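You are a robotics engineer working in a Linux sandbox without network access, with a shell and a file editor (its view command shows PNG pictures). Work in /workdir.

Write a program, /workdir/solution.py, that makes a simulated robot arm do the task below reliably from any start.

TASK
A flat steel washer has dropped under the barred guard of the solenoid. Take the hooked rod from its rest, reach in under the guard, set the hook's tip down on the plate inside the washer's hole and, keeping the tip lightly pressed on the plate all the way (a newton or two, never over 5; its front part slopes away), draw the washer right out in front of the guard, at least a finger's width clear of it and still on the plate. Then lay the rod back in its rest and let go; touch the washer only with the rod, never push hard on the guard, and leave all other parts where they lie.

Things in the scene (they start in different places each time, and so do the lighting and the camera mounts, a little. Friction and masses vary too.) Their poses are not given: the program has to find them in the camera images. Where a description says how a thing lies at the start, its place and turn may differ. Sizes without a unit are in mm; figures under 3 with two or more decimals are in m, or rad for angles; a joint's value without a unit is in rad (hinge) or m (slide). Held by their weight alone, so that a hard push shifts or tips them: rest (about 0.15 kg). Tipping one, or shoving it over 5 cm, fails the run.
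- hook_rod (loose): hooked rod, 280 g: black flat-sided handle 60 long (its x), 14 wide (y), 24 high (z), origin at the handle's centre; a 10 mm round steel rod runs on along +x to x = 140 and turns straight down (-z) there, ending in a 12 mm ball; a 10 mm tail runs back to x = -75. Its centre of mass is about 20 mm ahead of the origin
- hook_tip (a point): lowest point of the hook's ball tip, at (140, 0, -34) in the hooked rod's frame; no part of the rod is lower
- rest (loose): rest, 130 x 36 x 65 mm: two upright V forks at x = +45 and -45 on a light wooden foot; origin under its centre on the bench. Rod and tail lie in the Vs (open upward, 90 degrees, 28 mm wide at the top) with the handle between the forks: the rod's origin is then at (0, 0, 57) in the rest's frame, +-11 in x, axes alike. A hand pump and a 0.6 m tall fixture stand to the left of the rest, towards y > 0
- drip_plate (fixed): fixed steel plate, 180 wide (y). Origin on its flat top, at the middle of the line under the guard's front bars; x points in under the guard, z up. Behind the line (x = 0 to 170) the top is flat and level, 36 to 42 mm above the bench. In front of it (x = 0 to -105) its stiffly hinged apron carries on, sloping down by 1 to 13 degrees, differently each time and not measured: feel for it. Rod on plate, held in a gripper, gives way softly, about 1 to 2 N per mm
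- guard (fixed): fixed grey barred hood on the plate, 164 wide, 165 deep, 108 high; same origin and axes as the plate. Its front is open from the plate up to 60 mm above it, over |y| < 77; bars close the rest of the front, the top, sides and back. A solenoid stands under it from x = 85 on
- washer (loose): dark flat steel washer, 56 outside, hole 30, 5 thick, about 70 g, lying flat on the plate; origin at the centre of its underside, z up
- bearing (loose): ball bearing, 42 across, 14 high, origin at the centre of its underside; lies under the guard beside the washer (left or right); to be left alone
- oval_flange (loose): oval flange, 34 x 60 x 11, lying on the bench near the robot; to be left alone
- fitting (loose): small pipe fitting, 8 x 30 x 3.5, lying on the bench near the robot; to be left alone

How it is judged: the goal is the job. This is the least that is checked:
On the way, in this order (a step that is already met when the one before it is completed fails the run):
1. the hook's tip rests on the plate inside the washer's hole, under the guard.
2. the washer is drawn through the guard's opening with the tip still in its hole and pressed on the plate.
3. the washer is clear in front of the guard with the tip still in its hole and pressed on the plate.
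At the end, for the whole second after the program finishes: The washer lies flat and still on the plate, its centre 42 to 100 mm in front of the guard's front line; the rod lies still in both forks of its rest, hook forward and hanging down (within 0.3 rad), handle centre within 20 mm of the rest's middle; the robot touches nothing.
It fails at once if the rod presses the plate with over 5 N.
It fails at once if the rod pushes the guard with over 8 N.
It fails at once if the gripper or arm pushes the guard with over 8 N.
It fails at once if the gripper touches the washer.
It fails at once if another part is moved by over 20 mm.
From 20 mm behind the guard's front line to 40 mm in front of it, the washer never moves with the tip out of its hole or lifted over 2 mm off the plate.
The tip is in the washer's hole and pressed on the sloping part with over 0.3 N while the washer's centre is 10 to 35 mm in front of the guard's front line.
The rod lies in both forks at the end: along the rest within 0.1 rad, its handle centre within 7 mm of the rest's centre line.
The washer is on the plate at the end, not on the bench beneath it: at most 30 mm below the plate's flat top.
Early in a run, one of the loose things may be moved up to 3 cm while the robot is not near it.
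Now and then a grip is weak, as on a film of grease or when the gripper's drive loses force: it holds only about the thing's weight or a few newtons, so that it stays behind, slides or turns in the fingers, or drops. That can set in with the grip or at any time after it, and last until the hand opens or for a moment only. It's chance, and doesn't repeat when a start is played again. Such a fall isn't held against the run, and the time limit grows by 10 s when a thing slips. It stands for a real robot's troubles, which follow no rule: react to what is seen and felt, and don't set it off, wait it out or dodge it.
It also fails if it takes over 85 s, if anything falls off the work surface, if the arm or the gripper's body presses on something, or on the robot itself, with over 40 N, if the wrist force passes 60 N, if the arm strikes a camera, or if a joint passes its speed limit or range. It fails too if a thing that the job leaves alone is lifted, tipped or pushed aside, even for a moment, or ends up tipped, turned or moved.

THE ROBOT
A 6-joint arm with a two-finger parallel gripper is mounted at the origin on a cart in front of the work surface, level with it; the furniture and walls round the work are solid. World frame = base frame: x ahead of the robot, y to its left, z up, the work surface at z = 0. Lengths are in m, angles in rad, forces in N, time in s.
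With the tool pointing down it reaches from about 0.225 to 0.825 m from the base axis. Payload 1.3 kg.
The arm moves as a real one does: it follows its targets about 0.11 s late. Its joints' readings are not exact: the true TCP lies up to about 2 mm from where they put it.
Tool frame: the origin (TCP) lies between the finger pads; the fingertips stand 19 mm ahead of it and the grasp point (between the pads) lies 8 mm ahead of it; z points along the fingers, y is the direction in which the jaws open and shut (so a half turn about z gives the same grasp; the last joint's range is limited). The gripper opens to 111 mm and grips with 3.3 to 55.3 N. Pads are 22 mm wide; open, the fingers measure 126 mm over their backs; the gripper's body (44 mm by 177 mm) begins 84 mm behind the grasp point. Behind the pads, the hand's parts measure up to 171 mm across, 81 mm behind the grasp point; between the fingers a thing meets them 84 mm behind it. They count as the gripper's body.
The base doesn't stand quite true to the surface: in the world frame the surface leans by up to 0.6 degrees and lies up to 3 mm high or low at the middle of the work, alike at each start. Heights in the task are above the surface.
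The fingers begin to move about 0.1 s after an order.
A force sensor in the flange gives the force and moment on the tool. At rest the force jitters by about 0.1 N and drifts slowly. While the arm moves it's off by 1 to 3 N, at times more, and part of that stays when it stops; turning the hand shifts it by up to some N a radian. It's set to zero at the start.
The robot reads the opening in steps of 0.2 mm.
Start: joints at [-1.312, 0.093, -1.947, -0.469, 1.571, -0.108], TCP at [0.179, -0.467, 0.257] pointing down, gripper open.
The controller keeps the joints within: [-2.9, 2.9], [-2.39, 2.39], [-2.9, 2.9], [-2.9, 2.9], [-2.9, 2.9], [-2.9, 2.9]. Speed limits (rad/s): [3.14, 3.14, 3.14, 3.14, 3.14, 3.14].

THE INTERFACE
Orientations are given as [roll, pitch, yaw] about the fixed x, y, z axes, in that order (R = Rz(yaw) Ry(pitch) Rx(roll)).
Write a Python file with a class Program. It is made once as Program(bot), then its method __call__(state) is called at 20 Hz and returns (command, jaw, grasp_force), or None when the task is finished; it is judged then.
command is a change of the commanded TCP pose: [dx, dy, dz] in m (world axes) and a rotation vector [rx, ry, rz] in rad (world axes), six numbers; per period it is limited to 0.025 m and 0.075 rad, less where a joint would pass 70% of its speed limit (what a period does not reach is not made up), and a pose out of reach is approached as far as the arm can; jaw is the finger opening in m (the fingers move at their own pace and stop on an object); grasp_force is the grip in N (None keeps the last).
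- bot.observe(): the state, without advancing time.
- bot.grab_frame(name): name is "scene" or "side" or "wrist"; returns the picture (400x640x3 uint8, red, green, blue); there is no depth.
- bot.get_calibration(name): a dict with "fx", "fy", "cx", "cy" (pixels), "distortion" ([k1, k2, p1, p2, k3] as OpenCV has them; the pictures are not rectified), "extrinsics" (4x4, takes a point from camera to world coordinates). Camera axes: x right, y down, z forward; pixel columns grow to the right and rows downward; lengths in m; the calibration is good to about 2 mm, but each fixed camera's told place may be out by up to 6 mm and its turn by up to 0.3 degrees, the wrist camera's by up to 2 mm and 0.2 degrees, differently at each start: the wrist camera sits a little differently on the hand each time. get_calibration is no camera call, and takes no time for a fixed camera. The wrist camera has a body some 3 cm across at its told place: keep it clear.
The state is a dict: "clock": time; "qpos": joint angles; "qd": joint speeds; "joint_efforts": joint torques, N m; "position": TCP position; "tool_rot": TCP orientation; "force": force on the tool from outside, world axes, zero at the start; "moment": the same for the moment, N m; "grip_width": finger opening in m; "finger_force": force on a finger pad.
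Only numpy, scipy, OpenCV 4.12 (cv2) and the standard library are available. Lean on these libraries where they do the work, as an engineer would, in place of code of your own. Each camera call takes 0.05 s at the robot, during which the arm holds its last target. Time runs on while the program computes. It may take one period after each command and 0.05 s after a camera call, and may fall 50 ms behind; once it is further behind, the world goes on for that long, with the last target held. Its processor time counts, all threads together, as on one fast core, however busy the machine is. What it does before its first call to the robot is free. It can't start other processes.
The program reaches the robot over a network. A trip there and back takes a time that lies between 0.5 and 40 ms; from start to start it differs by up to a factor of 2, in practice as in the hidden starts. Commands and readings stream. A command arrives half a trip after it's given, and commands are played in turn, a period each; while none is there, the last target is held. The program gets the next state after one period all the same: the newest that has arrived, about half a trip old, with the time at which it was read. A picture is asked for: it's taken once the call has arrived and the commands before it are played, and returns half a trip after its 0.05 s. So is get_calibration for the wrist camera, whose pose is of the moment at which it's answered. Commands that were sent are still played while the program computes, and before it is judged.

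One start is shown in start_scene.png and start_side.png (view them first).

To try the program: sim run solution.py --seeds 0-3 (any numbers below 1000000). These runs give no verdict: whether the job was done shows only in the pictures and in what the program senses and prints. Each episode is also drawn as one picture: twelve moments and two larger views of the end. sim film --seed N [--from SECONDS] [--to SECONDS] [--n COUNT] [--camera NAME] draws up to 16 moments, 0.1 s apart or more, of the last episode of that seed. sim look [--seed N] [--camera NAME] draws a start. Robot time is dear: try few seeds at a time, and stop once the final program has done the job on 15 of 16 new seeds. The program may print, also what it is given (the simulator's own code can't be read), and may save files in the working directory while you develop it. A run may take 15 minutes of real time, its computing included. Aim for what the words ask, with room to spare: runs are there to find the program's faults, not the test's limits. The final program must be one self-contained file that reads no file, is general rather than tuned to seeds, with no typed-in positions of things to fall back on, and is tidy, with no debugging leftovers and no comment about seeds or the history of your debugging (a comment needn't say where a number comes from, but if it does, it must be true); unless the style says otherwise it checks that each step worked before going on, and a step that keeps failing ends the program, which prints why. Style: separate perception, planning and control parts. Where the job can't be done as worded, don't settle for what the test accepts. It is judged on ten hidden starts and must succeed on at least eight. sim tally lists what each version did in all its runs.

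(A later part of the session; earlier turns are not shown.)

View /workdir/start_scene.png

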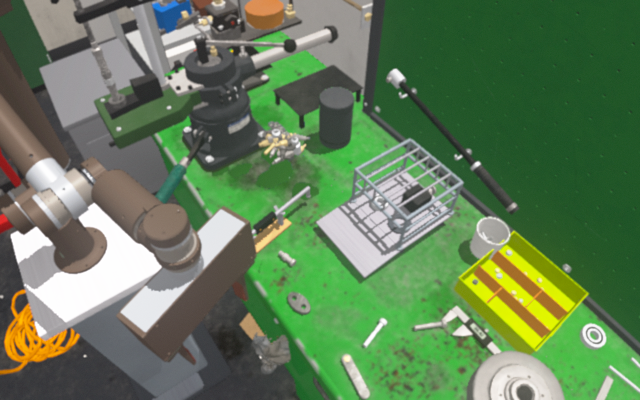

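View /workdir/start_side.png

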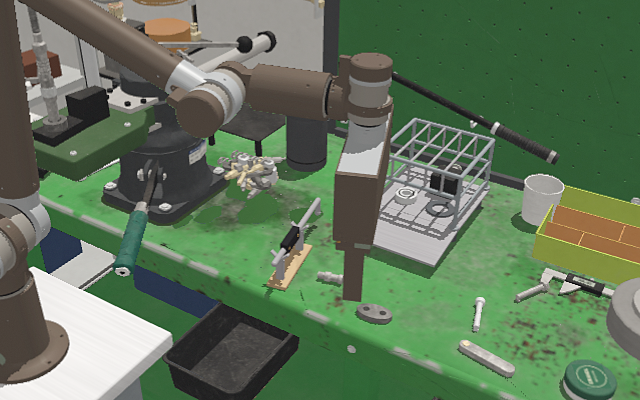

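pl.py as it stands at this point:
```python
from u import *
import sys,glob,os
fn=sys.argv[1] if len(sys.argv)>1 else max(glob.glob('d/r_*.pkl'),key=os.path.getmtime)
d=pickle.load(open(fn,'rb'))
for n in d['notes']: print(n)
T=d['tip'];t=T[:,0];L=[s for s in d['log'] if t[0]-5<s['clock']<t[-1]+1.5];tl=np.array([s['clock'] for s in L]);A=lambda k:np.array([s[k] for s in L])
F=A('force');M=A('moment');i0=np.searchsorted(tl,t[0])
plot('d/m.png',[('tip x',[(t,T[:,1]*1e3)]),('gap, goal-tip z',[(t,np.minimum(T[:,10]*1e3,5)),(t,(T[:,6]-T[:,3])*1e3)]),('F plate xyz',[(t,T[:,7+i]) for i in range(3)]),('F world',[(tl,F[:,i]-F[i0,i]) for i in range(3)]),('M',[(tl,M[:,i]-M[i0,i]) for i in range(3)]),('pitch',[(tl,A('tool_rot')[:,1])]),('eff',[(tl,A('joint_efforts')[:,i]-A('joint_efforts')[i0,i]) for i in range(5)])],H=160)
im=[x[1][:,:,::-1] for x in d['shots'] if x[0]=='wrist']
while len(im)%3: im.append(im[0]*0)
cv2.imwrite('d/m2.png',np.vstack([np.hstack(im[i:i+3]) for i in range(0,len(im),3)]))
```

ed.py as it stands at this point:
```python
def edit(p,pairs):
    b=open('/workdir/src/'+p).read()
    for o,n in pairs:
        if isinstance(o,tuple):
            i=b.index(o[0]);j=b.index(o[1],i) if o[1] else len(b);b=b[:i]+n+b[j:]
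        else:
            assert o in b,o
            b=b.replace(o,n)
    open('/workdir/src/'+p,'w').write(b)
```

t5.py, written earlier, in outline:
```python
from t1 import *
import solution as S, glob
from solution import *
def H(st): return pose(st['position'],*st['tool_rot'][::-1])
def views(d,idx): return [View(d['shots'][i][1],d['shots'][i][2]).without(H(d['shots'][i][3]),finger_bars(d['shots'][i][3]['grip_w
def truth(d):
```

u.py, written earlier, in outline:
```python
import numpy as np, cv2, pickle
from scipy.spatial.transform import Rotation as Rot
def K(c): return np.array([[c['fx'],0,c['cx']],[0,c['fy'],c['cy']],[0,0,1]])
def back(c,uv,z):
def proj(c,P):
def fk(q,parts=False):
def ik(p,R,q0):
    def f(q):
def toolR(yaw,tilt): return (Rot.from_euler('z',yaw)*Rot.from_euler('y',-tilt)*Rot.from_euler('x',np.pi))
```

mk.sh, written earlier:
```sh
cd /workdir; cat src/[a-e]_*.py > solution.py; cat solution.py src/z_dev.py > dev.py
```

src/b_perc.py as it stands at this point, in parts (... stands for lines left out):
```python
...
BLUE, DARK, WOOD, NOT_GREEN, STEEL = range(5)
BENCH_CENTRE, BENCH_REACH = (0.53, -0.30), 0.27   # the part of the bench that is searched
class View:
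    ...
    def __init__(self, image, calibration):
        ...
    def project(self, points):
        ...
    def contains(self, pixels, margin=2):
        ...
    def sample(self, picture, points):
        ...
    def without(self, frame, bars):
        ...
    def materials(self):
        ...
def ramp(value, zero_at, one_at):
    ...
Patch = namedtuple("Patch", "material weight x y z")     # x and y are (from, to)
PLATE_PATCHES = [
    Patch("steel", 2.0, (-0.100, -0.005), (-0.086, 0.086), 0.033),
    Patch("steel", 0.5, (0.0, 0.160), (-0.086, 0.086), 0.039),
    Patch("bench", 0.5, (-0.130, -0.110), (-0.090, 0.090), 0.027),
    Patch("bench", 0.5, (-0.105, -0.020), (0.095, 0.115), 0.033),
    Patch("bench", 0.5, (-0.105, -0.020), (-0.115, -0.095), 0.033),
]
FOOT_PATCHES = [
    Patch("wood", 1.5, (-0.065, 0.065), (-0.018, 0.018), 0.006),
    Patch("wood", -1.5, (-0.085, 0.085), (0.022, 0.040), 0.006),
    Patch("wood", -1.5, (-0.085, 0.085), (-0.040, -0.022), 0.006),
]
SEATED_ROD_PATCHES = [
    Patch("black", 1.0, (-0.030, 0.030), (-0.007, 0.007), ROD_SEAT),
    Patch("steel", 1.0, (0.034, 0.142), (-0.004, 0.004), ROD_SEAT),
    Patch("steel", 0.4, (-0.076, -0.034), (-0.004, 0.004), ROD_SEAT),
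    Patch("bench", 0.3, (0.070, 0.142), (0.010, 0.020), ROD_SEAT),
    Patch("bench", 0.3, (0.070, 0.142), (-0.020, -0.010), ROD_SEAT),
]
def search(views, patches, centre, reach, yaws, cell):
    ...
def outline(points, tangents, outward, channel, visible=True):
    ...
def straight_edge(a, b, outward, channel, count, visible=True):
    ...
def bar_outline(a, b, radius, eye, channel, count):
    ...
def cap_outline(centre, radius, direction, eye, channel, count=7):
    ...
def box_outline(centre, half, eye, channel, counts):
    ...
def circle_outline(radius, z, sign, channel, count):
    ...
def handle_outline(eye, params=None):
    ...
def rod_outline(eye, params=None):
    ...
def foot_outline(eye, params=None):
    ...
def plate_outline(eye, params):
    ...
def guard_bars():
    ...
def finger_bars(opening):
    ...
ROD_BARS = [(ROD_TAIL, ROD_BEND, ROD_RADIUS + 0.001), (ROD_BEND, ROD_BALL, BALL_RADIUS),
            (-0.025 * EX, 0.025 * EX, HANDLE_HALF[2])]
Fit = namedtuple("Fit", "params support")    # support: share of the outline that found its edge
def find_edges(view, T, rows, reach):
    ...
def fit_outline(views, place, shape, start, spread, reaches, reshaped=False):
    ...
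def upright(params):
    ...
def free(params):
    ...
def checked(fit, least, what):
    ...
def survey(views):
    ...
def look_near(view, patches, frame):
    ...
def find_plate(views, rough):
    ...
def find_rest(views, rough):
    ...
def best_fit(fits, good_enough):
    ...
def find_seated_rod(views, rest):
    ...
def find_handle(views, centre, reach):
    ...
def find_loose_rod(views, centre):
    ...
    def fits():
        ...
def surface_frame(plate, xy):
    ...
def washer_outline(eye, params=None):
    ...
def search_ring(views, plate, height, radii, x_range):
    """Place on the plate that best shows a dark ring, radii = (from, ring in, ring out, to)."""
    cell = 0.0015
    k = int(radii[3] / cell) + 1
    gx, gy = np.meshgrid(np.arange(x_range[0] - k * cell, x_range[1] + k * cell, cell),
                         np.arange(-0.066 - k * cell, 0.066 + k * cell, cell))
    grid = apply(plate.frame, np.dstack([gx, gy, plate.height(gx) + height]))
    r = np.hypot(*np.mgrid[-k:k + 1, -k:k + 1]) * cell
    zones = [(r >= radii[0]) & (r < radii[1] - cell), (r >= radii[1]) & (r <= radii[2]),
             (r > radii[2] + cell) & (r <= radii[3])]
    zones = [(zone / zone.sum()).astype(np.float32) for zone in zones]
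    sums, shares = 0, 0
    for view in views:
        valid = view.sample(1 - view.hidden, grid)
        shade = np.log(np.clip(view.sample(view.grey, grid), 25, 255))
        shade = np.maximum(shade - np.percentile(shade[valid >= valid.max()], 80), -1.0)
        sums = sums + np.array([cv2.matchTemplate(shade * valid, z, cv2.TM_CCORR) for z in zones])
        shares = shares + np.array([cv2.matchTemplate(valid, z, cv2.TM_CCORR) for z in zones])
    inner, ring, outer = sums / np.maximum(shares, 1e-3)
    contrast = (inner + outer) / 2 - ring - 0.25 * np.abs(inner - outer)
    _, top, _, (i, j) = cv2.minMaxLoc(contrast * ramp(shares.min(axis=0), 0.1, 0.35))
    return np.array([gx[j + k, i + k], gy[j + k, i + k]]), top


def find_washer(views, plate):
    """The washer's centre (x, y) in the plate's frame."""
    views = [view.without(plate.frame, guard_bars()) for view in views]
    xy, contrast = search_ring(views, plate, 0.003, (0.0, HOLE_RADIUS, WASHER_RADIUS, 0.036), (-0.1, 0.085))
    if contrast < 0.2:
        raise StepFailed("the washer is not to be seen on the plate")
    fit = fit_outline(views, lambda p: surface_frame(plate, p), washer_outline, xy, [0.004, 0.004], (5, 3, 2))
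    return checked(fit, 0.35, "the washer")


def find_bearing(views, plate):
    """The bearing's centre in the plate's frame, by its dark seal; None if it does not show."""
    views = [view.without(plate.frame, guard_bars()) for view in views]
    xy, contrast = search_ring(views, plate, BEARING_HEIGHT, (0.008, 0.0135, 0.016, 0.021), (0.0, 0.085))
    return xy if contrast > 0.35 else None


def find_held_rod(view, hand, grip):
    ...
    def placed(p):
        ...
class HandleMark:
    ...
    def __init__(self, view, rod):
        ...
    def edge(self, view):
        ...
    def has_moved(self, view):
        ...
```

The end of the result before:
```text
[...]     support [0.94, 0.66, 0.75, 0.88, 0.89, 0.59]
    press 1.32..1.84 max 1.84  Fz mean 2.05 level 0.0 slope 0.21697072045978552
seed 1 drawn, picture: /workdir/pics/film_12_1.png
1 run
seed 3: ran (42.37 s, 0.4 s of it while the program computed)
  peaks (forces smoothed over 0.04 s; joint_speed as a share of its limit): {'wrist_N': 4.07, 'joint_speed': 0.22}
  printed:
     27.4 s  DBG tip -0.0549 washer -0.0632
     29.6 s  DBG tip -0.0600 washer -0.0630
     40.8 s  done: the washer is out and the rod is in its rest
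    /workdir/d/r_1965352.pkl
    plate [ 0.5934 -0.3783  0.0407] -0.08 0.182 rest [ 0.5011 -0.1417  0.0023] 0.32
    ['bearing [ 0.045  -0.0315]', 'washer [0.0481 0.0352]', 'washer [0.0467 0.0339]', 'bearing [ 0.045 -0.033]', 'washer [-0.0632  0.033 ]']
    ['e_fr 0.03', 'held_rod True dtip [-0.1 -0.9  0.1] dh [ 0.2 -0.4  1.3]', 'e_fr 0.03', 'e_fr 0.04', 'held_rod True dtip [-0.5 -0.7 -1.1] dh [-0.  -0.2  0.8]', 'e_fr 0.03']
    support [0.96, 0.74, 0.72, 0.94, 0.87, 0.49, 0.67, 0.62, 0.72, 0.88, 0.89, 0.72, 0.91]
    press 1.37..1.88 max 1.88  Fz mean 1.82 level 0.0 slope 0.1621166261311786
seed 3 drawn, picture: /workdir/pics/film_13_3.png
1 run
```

```bash
cd /workdir; python3 pl.py d/r_2078100.pkl | tail -22
```

View /workdir/d/m2.png

```text
('fit', array([-0.0004, -0.001 ,  0.0012, -0.0032,  0.0065]), 0.89)
find_held_rod True dtip [ 0.6  0.7 -0.5] dh [ 0.4  1.  -1.4]
handle_fr 0.01
('ring', (array([0.044 , 0.0375]), 0.431936651468277))
('fit', array([0.0446, 0.0368]), 0.59)
find_washer [0.0446 0.0368]
('ring', (array([ 0.0435, -0.0345]), 0.34182530641555786))
find_bearing None
handle_fr 0.01
('ring', (array([-0.0655,  0.0345]), 0.19665022194385529))
the washer is not to be seen on the plate
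('ring', (array([ 0.0035, -0.0435]), 0.17466649413108826))
the washer is not to be seen on the plate
('ring', (array([ 0.0035, -0.0435]), 0.1753454953432083))
the washer is not to be seen on the plate
('ring', (array([ 0.0035, -0.0435]), 0.17393139004707336))
the washer is not to be seen on the plate
('ring', (array([ 0.0035, -0.0435]), 0.17361775040626526))
the washer is not to be seen on the plate
('ring', (array([ 0.0035, -0.0435]), 0.1737942099571228))
the washer is not to be seen on the plate
giving up: the steps keep failing
```

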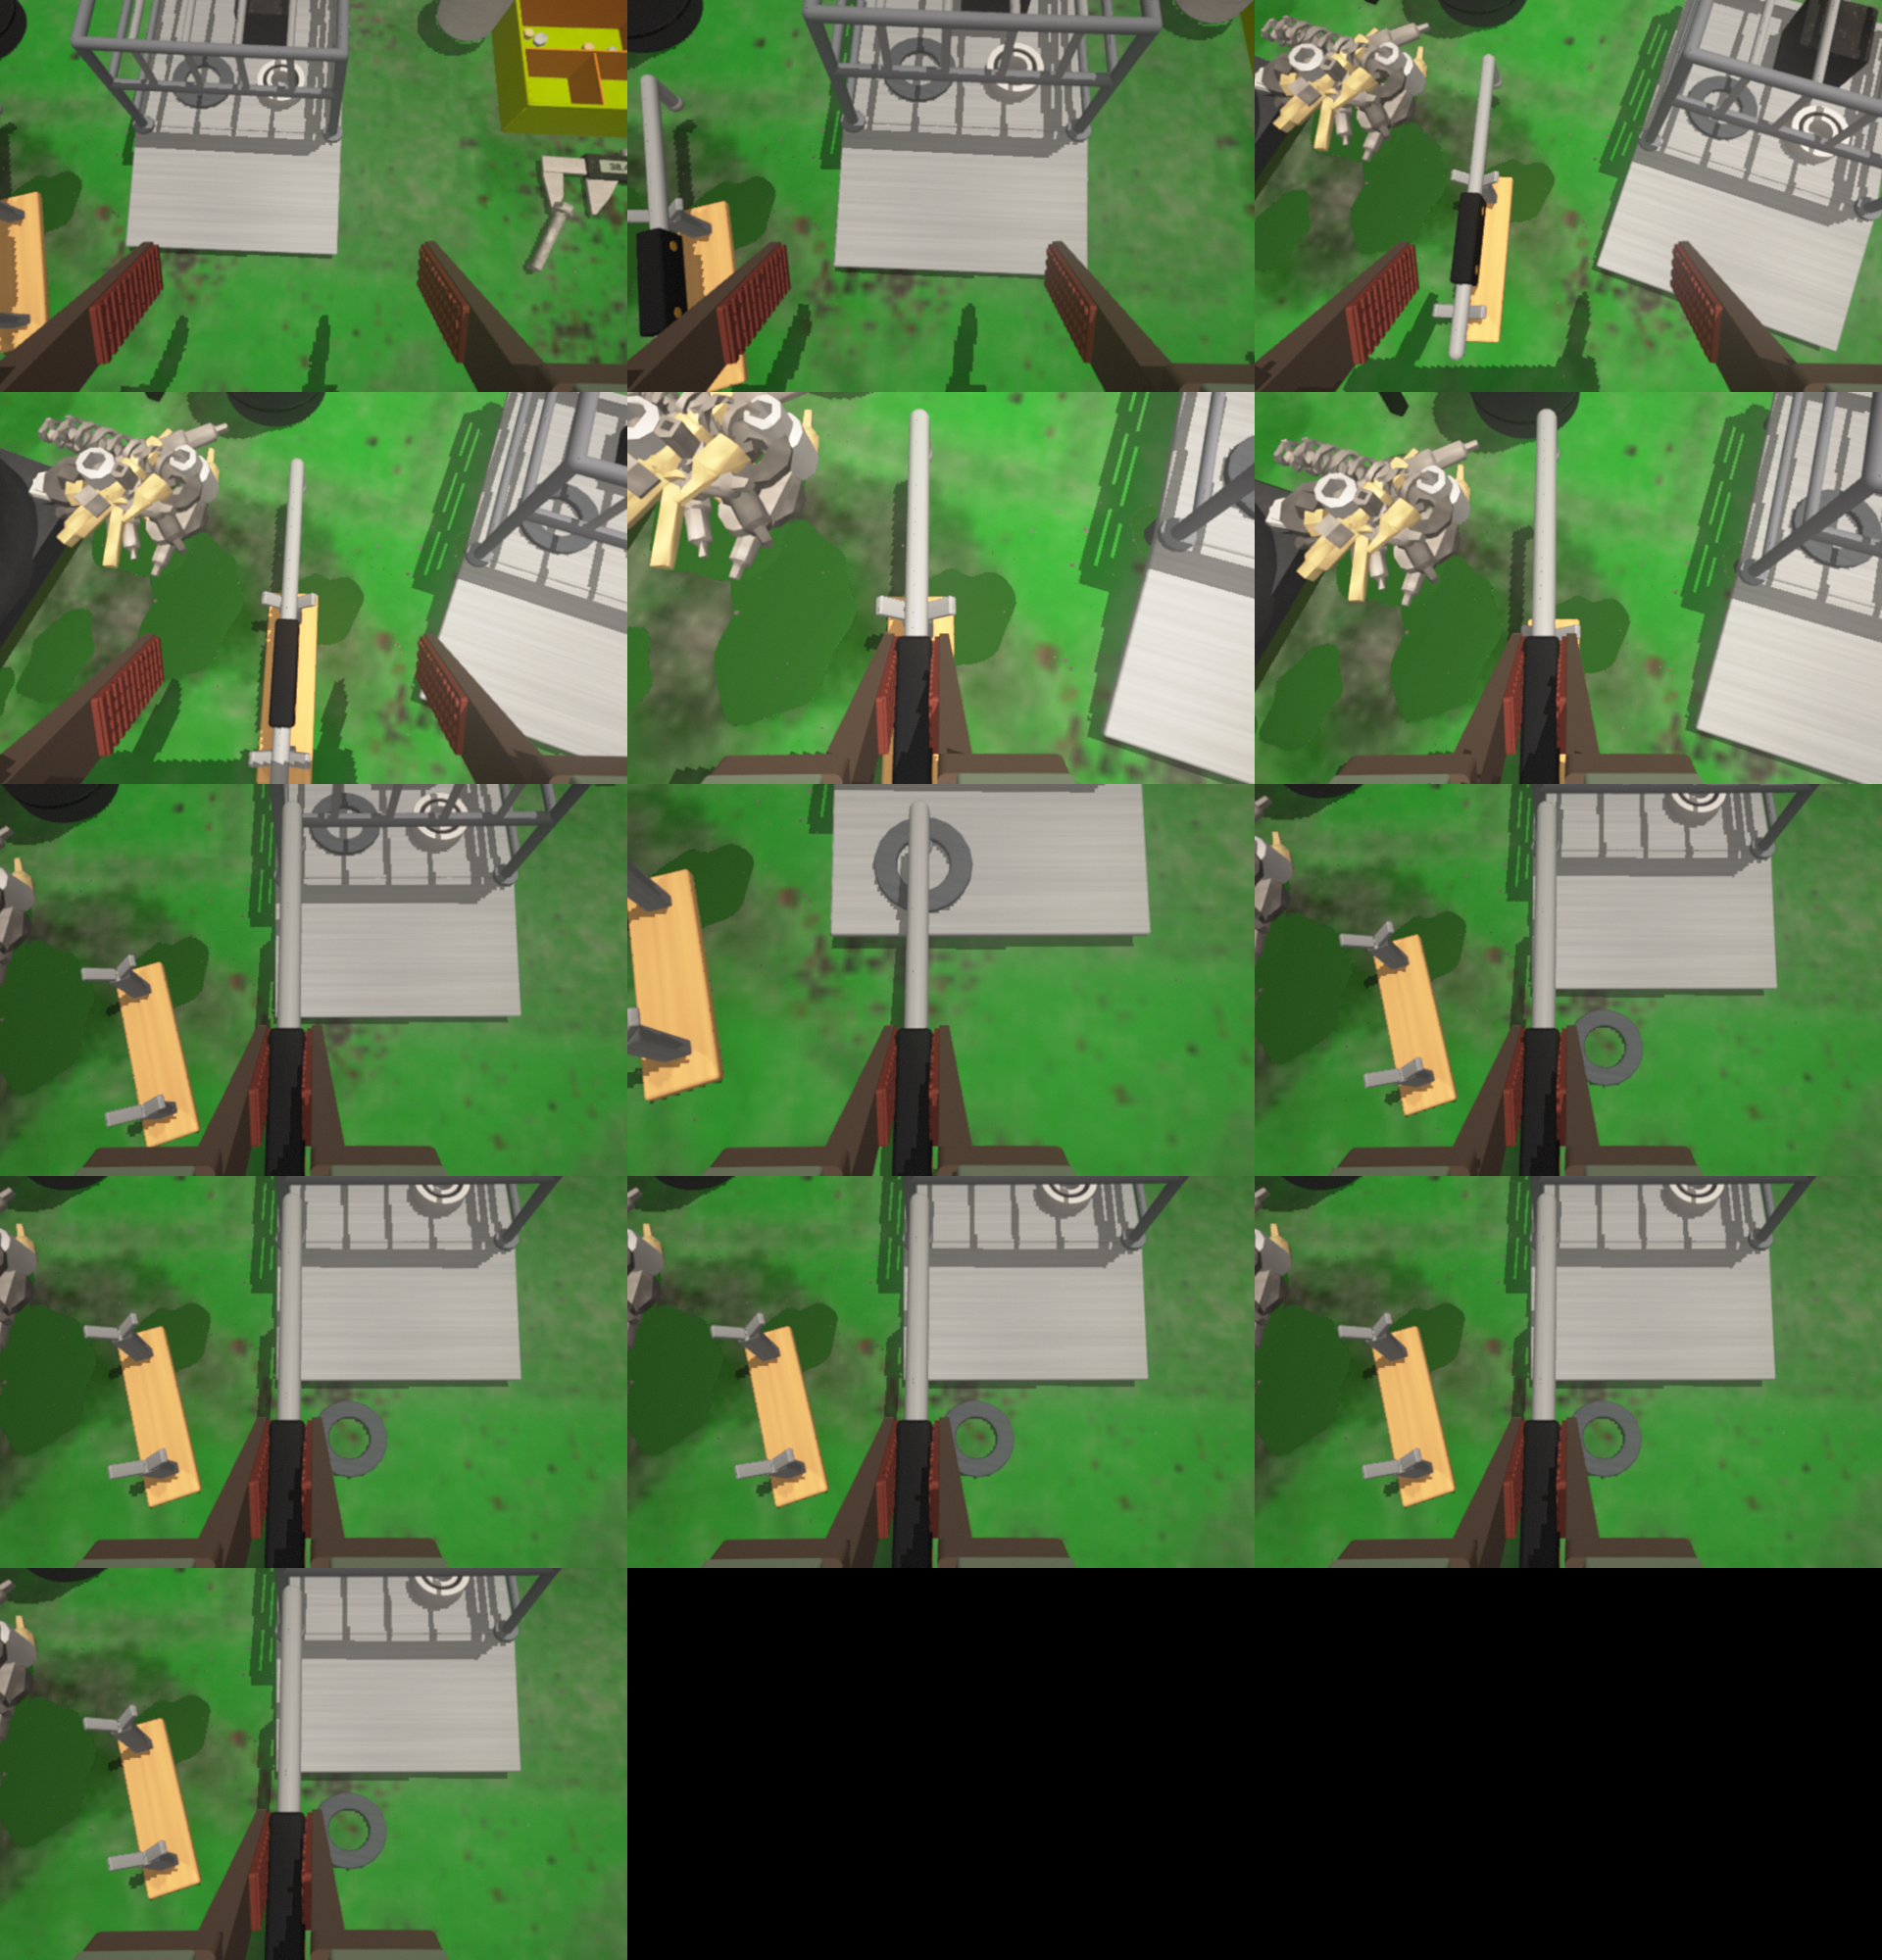

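```bash
cd /workdir; python3 - <<'E'
from ed import edit
edit('b_perc.py',[
(("    inner, ring, outer = sums","    return np.array([gx[j + k"),'''    inner, ring, outer = sums / np.maximum(shares, 1e-3)
    trust = ramp(shares[0], 0.05, 0.4)        # the rod may hide most of the hole
    contrast = outer - ring + trust * ((inner - outer) / 2 - np.abs(inner - outer) / 4)
    seen = ramp(shares[1:].min(axis=0), 0.1, 0.35) * (0.7 + 0.3 * trust)
    _, top, _, (i, j) = cv2.minMaxLoc(contrast * seen)
'''),
("def find_washer(views, plate):\n    \"\"\"The washer's centre (x, y) in the plate's frame.\"\"\"","def find_washer(views, plate, x_range=(-0.100, 0.085)):\n    \"\"\"The washer's centre (x, y) in the plate's frame.\"\"\""),
("0.036), (-0.1, 0.085))\n    if contrast < 0.2:","0.036), x_range)\n    if contrast < 0.15:"),
("contrast > 0.35","contrast > 0.3"),
])
E
sh mk.sh; cat > t7.py <<'E'
from t5 import *
_s=S.search_ring
def sr(*a): r=_s(*a);print('   c %.2f'%r[1],end=' ');return r
S.search_ring=sr
_f=S.fit_outline
def fo(*a,**k): r=_f(*a,**k);print('s %.2f'%r.support,end=' ');return r
S.fit_outline=fo
for fn in sorted(glob.glob('d/r_*.pkl')):
    try:d=pickle.load(open(fn,'rb'))
    except Exception: continue
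    pl=Plate(*d['plate']);tl=[s['clock'] for s in d['log']];print(fn)
    for i in range(7,min(12,len(d['shots']))):
        v=views(d,[i])[0];st=d['shots'][i][3];g=d['log'][np.searchsorted(tl,st['clock'])-1]['grip']
        if g is not None: v=v.without(H(st)@g,ROD_BARS)
        try: print(i,find_washer([v],pl))
        except StepFailed as e: print(i,e)
E
python3 t7.py; sim run dev.py --seeds 1-1
```

```text
d/r_1869787.pkl
   c 0.13 7 the washer is not to be seen on the plate
   c 0.53 s 0.64 8 [ 0.0535 -0.0331]
   c 0.69 s 0.60 9 [-0.0652 -0.0345]
   c 0.73 s 0.51 10 [-0.0661 -0.0343]
   c 0.10 11 the washer is not to be seen on the plate
d/r_1916367.pkl
   c 0.55 s 0.65 7 [ 0.0528 -0.0335]
   c 0.26 s 0.22 8 the washer does not match the pictures (22% of its outline)
   c 0.45 s 0.53 9 [ 0.0534 -0.034 ]
   c 0.68 s 0.56 10 [-0.0642 -0.0337]
   c 0.31 s 0.27 11 the washer does not match the pictures (27% of its outline)
d/r_1965352.pkl
   c 0.09 7 the washer is not to be seen on the plate
   c 0.66 s 0.49 8 [0.0467 0.0339]
   c 0.63 s 0.65 9 [-0.0632  0.033 ]
   c 0.62 s 0.62 10 [-0.0618  0.0331]
   c 0.73 s 0.72 11 [-0.0635  0.0334]
d/r_2030327.pkl
   c 0.67 s 0.64 7 [0.0481 0.0371]
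   c 0.63 s 0.51 8 [0.0462 0.0355]
   c 0.70 s 0.70 9 [-0.064   0.0352]
   c 0.68 s 0.63 10 [-0.0638  0.037 ]
   c 0.70 s 0.61 11 [-0.0649  0.036 ]
d/r_2078100.pkl
   c 0.40 s 0.64 7 [0.0461 0.036 ]
   c 0.43 s 0.59 8 [0.0446 0.0368]
   c 0.38 s 0.75 9 [-0.0639  0.0373]
   c 0.17 s 0.28 10 the washer does not match the pictures (28% of its outline)
   c 0.18 s 0.28 11 the washer does not match the pictures (28% of its outline)
seed 1: ran (52.23 s, 0.53 s of it while the program computed)
  peaks (forces smoothed over 0.04 s; joint_speed as a share of its limit): {'wrist_N': 4.04, 'joint_speed': 0.22}
  printed:
     26.9 s  DBG tip -0.0552 washer -0.0641
     29.1 s  DBG tip -0.0603 washer -0.0689
     31.3 s  DBG tip -0.0654 washer -0.0740
     33.5 s  DBG tip -0.0705 washer -0.0790
     35.7 s  DBG tip -0.0756 washer -0.0842
     37.9 s  DBG tip -0.0808 washer -0.0892
     41.6 s  the washer does not match the pictures (18% of its outline)
     50.7 s  done: the washer is out and the rod is in its rest
    /workdir/d/r_2078100.pkl
    plate [ 0.6098 -0.3306  0.0359] 0.03 0.232 rest [ 0.4804 -0.1576  0.0021] 0.35
    ['bearing [ 0.0435 -0.0345]', 'washer [0.0462 0.0374]', 'washer [0.0444 0.0368]', 'bearing [ 0.042  -0.0345]', 'washer [-0.0641  0.037 ]']
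    ['e_fr 0.01', 'held_rod True dtip [ 0.9  0.6 -0.9] dh [ 0.6  1.  -2. ]', 'e_fr 0.01', 'e_fr 0.01', 'held_rod True dtip [ 0.   0.6 -1.9] dh [ 0.1  1.  -1.8]', 'e_fr 0.01']
    support [0.94, 0.72, 0.71, 0.88, 0.76, 0.87, 0.81, 0.75, 0.47, 0.5, 0.9, 0.62, 0.79, 0.71, 0.71, 0.68, 0.75, 0.73, 0.18, 0.87, 0.89, 0.72, 0.9]
    press 1.33..1.92 max 1.92  Fz mean 2.18 level 0.3 slope 0.2168319767075869
seed 1 drawn, picture: /workdir/pics/film_14_1.png
1 run
```

```bash
cd /workdir; sim film --seed 1 --from 22.2 --to 23.7 --n 16 --camera wrist;  sim film --seed 1 --from 39.0 --to 40.5 --n 16 --camera wrist; sim film --seed 3 --from 22.9 --to 24.4 --n 16 --camera wrist; python3 pl.py d/r_2078100.pkl >/dev/null; python3 -c "
from u import *
T=pickle.load(open('d/r_2078100.pkl','rb'))['tip']
for r in T[(T[:,0]>25.5)&(T[:,0]<28.5)]: print('%.2f'%r[0],r[1:7]*1e3,r[8])"
```

```text
picture: /workdir/pics/part_2_1.png
picture: /workdir/pics/part_3_1.png
picture: /workdir/pics/part_4_3.png
25.55 [-48.2205  36.6988 -10.1912 -49.9311  36.7943 -10.2803] 1.544215052698814
25.60 [-48.9197  36.6739 -10.32   -50.6311  36.7943 -10.4572] 1.5235611476456907
25.65 [-49.6177  36.6867 -10.4904 -51.2692  36.7943 -10.5991] 1.5556418047793208
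25.70 [-50.2968  36.7004 -10.6405 -51.8448  36.7943 -10.7177] 1.5229911956166775
25.75 [-50.9595  36.6901 -10.7847 -52.364   36.7943 -10.8289] 1.5711017855877059
25.80 [-51.5657  36.662  -10.9112 -52.8323  36.7943 -10.9222] 1.6017555864467279
25.85 [-52.1243  36.6705 -11.0128 -53.2547  36.7943 -10.9783] 1.5839073639770775
25.90 [-52.6324  36.6633 -11.1056 -53.6358  36.7943 -11.0514] 1.597099273858331
25.95 [-53.1024  36.6583 -11.2215 -53.9794  36.7943 -11.1234] 1.4637247923119399
26.00 [-53.5293  36.6843 -11.3316 -54.2895  36.7943 -11.2373] 1.4763078292400524
26.05 [-53.9012  36.6754 -11.3893 -54.5691  36.7943 -11.3479] 1.5423075924979575
26.10 [-54.2316  36.6583 -11.4531 -54.8213  36.7943 -11.3709] 1.5499155766290746
26.15 [-54.5098  36.691  -11.535  -55.0488  36.7944 -11.3886] 1.5051928622070083
26.20 [-54.7737  36.6748 -11.5702 -55.0492  36.7946 -11.402 ] 1.5071221836959383
26.25 [-55.0197  36.6882 -11.6402 -55.0497  36.7949 -11.4188] 1.4819622010020725
26.30 [-55.1734  36.6747 -11.6808 -55.0501  36.7951 -11.4284] 1.556253390706704
26.35 [-55.205   36.6651 -11.6661 -55.0501  36.7952 -11.4078] 1.49997650630974
26.40 [-55.2208  36.6889 -11.6749 -55.05    36.7952 -11.3992] 1.446700708158865
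26.45 [-55.224   36.6946 -11.6597 -55.0507  36.7956 -11.4443] 1.5048655076523632
26.50 [-55.2365  36.6676 -11.6575 -55.0507  36.7956 -11.4436] 1.411963245991911
26.55 [-55.2448  36.6475 -11.6324 -55.0511  36.7958 -11.4596] 1.453963544650759
26.60 [-55.2318  36.6877 -11.6215 -55.0517  36.7962 -11.4833] 1.3577153715168218
26.65 [-55.2225  36.6523 -11.5799 -55.0523  36.7965 -11.5097] 1.3580853712966485
26.70 [-55.2206  36.6422 -11.5816 -55.053   36.7969 -11.5551] 1.2591442026876472
26.75 [-55.204   36.6782 -11.5583 -55.0536  36.7973 -11.6041] 1.2440708052826266
26.80 [-55.2307  36.6526 -11.5809 -55.0543  36.7978 -11.6621] 1.2175456181760254
26.85 [-55.2328  36.6591 -11.5576 -55.0549  36.7981 -11.6922] 1.0818847135381597
26.90 [-55.2217  36.6287 -11.5018 -55.0557  36.7986 -11.7746] 1.0408359950274333
26.95 [-55.227   36.6167 -11.5156 -55.0565  36.7991 -11.8672] 0.9691019907543427
27.13 [-55.2521  36.6184 -11.6942 -55.1065  36.799  -11.9479] 1.30215329606362
27.18 [-55.2208  36.6238 -11.6803 -55.2065  36.799  -11.8834] 1.340023069795903
27.23 [-55.2347  36.6318 -11.7259 -55.3564  36.7989 -11.7766] 1.3464753219825973
27.28 [-55.2506  36.6262 -11.7338 -55.5564  36.7988 -11.8102] 1.3349077859346865
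27.33 [-55.2316  36.6415 -11.6758 -55.8064  36.7987 -11.8746] 1.3934703093667167
27.38 [-55.358   36.5535 -11.6889 -56.1064  36.7985 -11.9278] 1.5050937575435839
27.43 [-55.6854  36.5729 -11.786  -56.4476  36.7983 -11.9365] 1.4482392281905012
27.48 [-55.9756  36.5846 -11.8322 -56.7697  36.7982 -11.9859] 1.5321924331040284
27.53 [-56.3081  36.573  -11.9262 -57.0737  36.798  -12.0416] 1.4987217808032376
27.58 [-56.6499  36.5375 -11.987  -57.3607  36.7979 -12.0831] 1.5101297610431383
27.63 [-56.965   36.5549 -12.051  -57.6317  36.7978 -12.1506] 1.562275227137854
27.68 [-57.2781  36.5551 -12.115  -57.8874  36.7977 -12.179 ] 1.5283844733915113
27.73 [-57.5622  36.5848 -12.1804 -58.1289  36.7976 -12.222 ] 1.622352836428242
27.78 [-57.827   36.6055 -12.2428 -58.3568  36.7975 -12.2437] 1.4752869228991885
27.83 [-58.0776  36.6157 -12.3055 -58.572   36.7975 -12.3093] 1.5032394654274763
27.88 [-58.332   36.6312 -12.3585 -58.7751  36.7974 -12.4016] 1.4926608557844105
27.93 [-58.5516  36.6221 -12.4032 -58.9669  36.7973 -12.4365] 1.5016550001612132
27.98 [-58.7381  36.642  -12.4384 -59.1479  36.7972 -12.4766] 1.5495102308977942
28.03 [-58.9367  36.6497 -12.4936 -59.3187  36.7972 -12.4897] 1.5270853109755702
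28.08 [-59.1398  36.6652 -12.5557 -59.48    36.7971 -12.5127] 1.5192009460681564
28.13 [-59.3024  36.686  -12.5795 -59.6323  36.7971 -12.5567] 1.5511843783337427
28.18 [-59.4769  36.6761 -12.606  -59.776   36.7971 -12.5766] 1.5540563481424339
28.23 [-59.6349  36.6776 -12.6476 -59.9117  36.797  -12.5895] 1.5421891365453326
28.28 [-59.7879  36.688  -12.6725 -60.0398  36.797  -12.6185] 1.489935140812677
28.33 [-59.9413  36.673  -12.6944 -60.1607  36.797  -12.6697] 1.453775516301326
28.38 [-60.0757  36.662  -12.7178 -60.1614  36.7973 -12.7064] 1.555576653816964
28.43 [-60.175   36.6752 -12.7314 -60.1614  36.7974 -12.68  ] 1.537816153614013
28.48 [-60.2445  36.6841 -12.7588 -60.1614  36.7974 -12.644 ] 1.4605077128722914
```

View /workdir/pics/part_2_1.png

View /workdir/pics/part_3_1.png

View /workdir/pics/part_4_3.png

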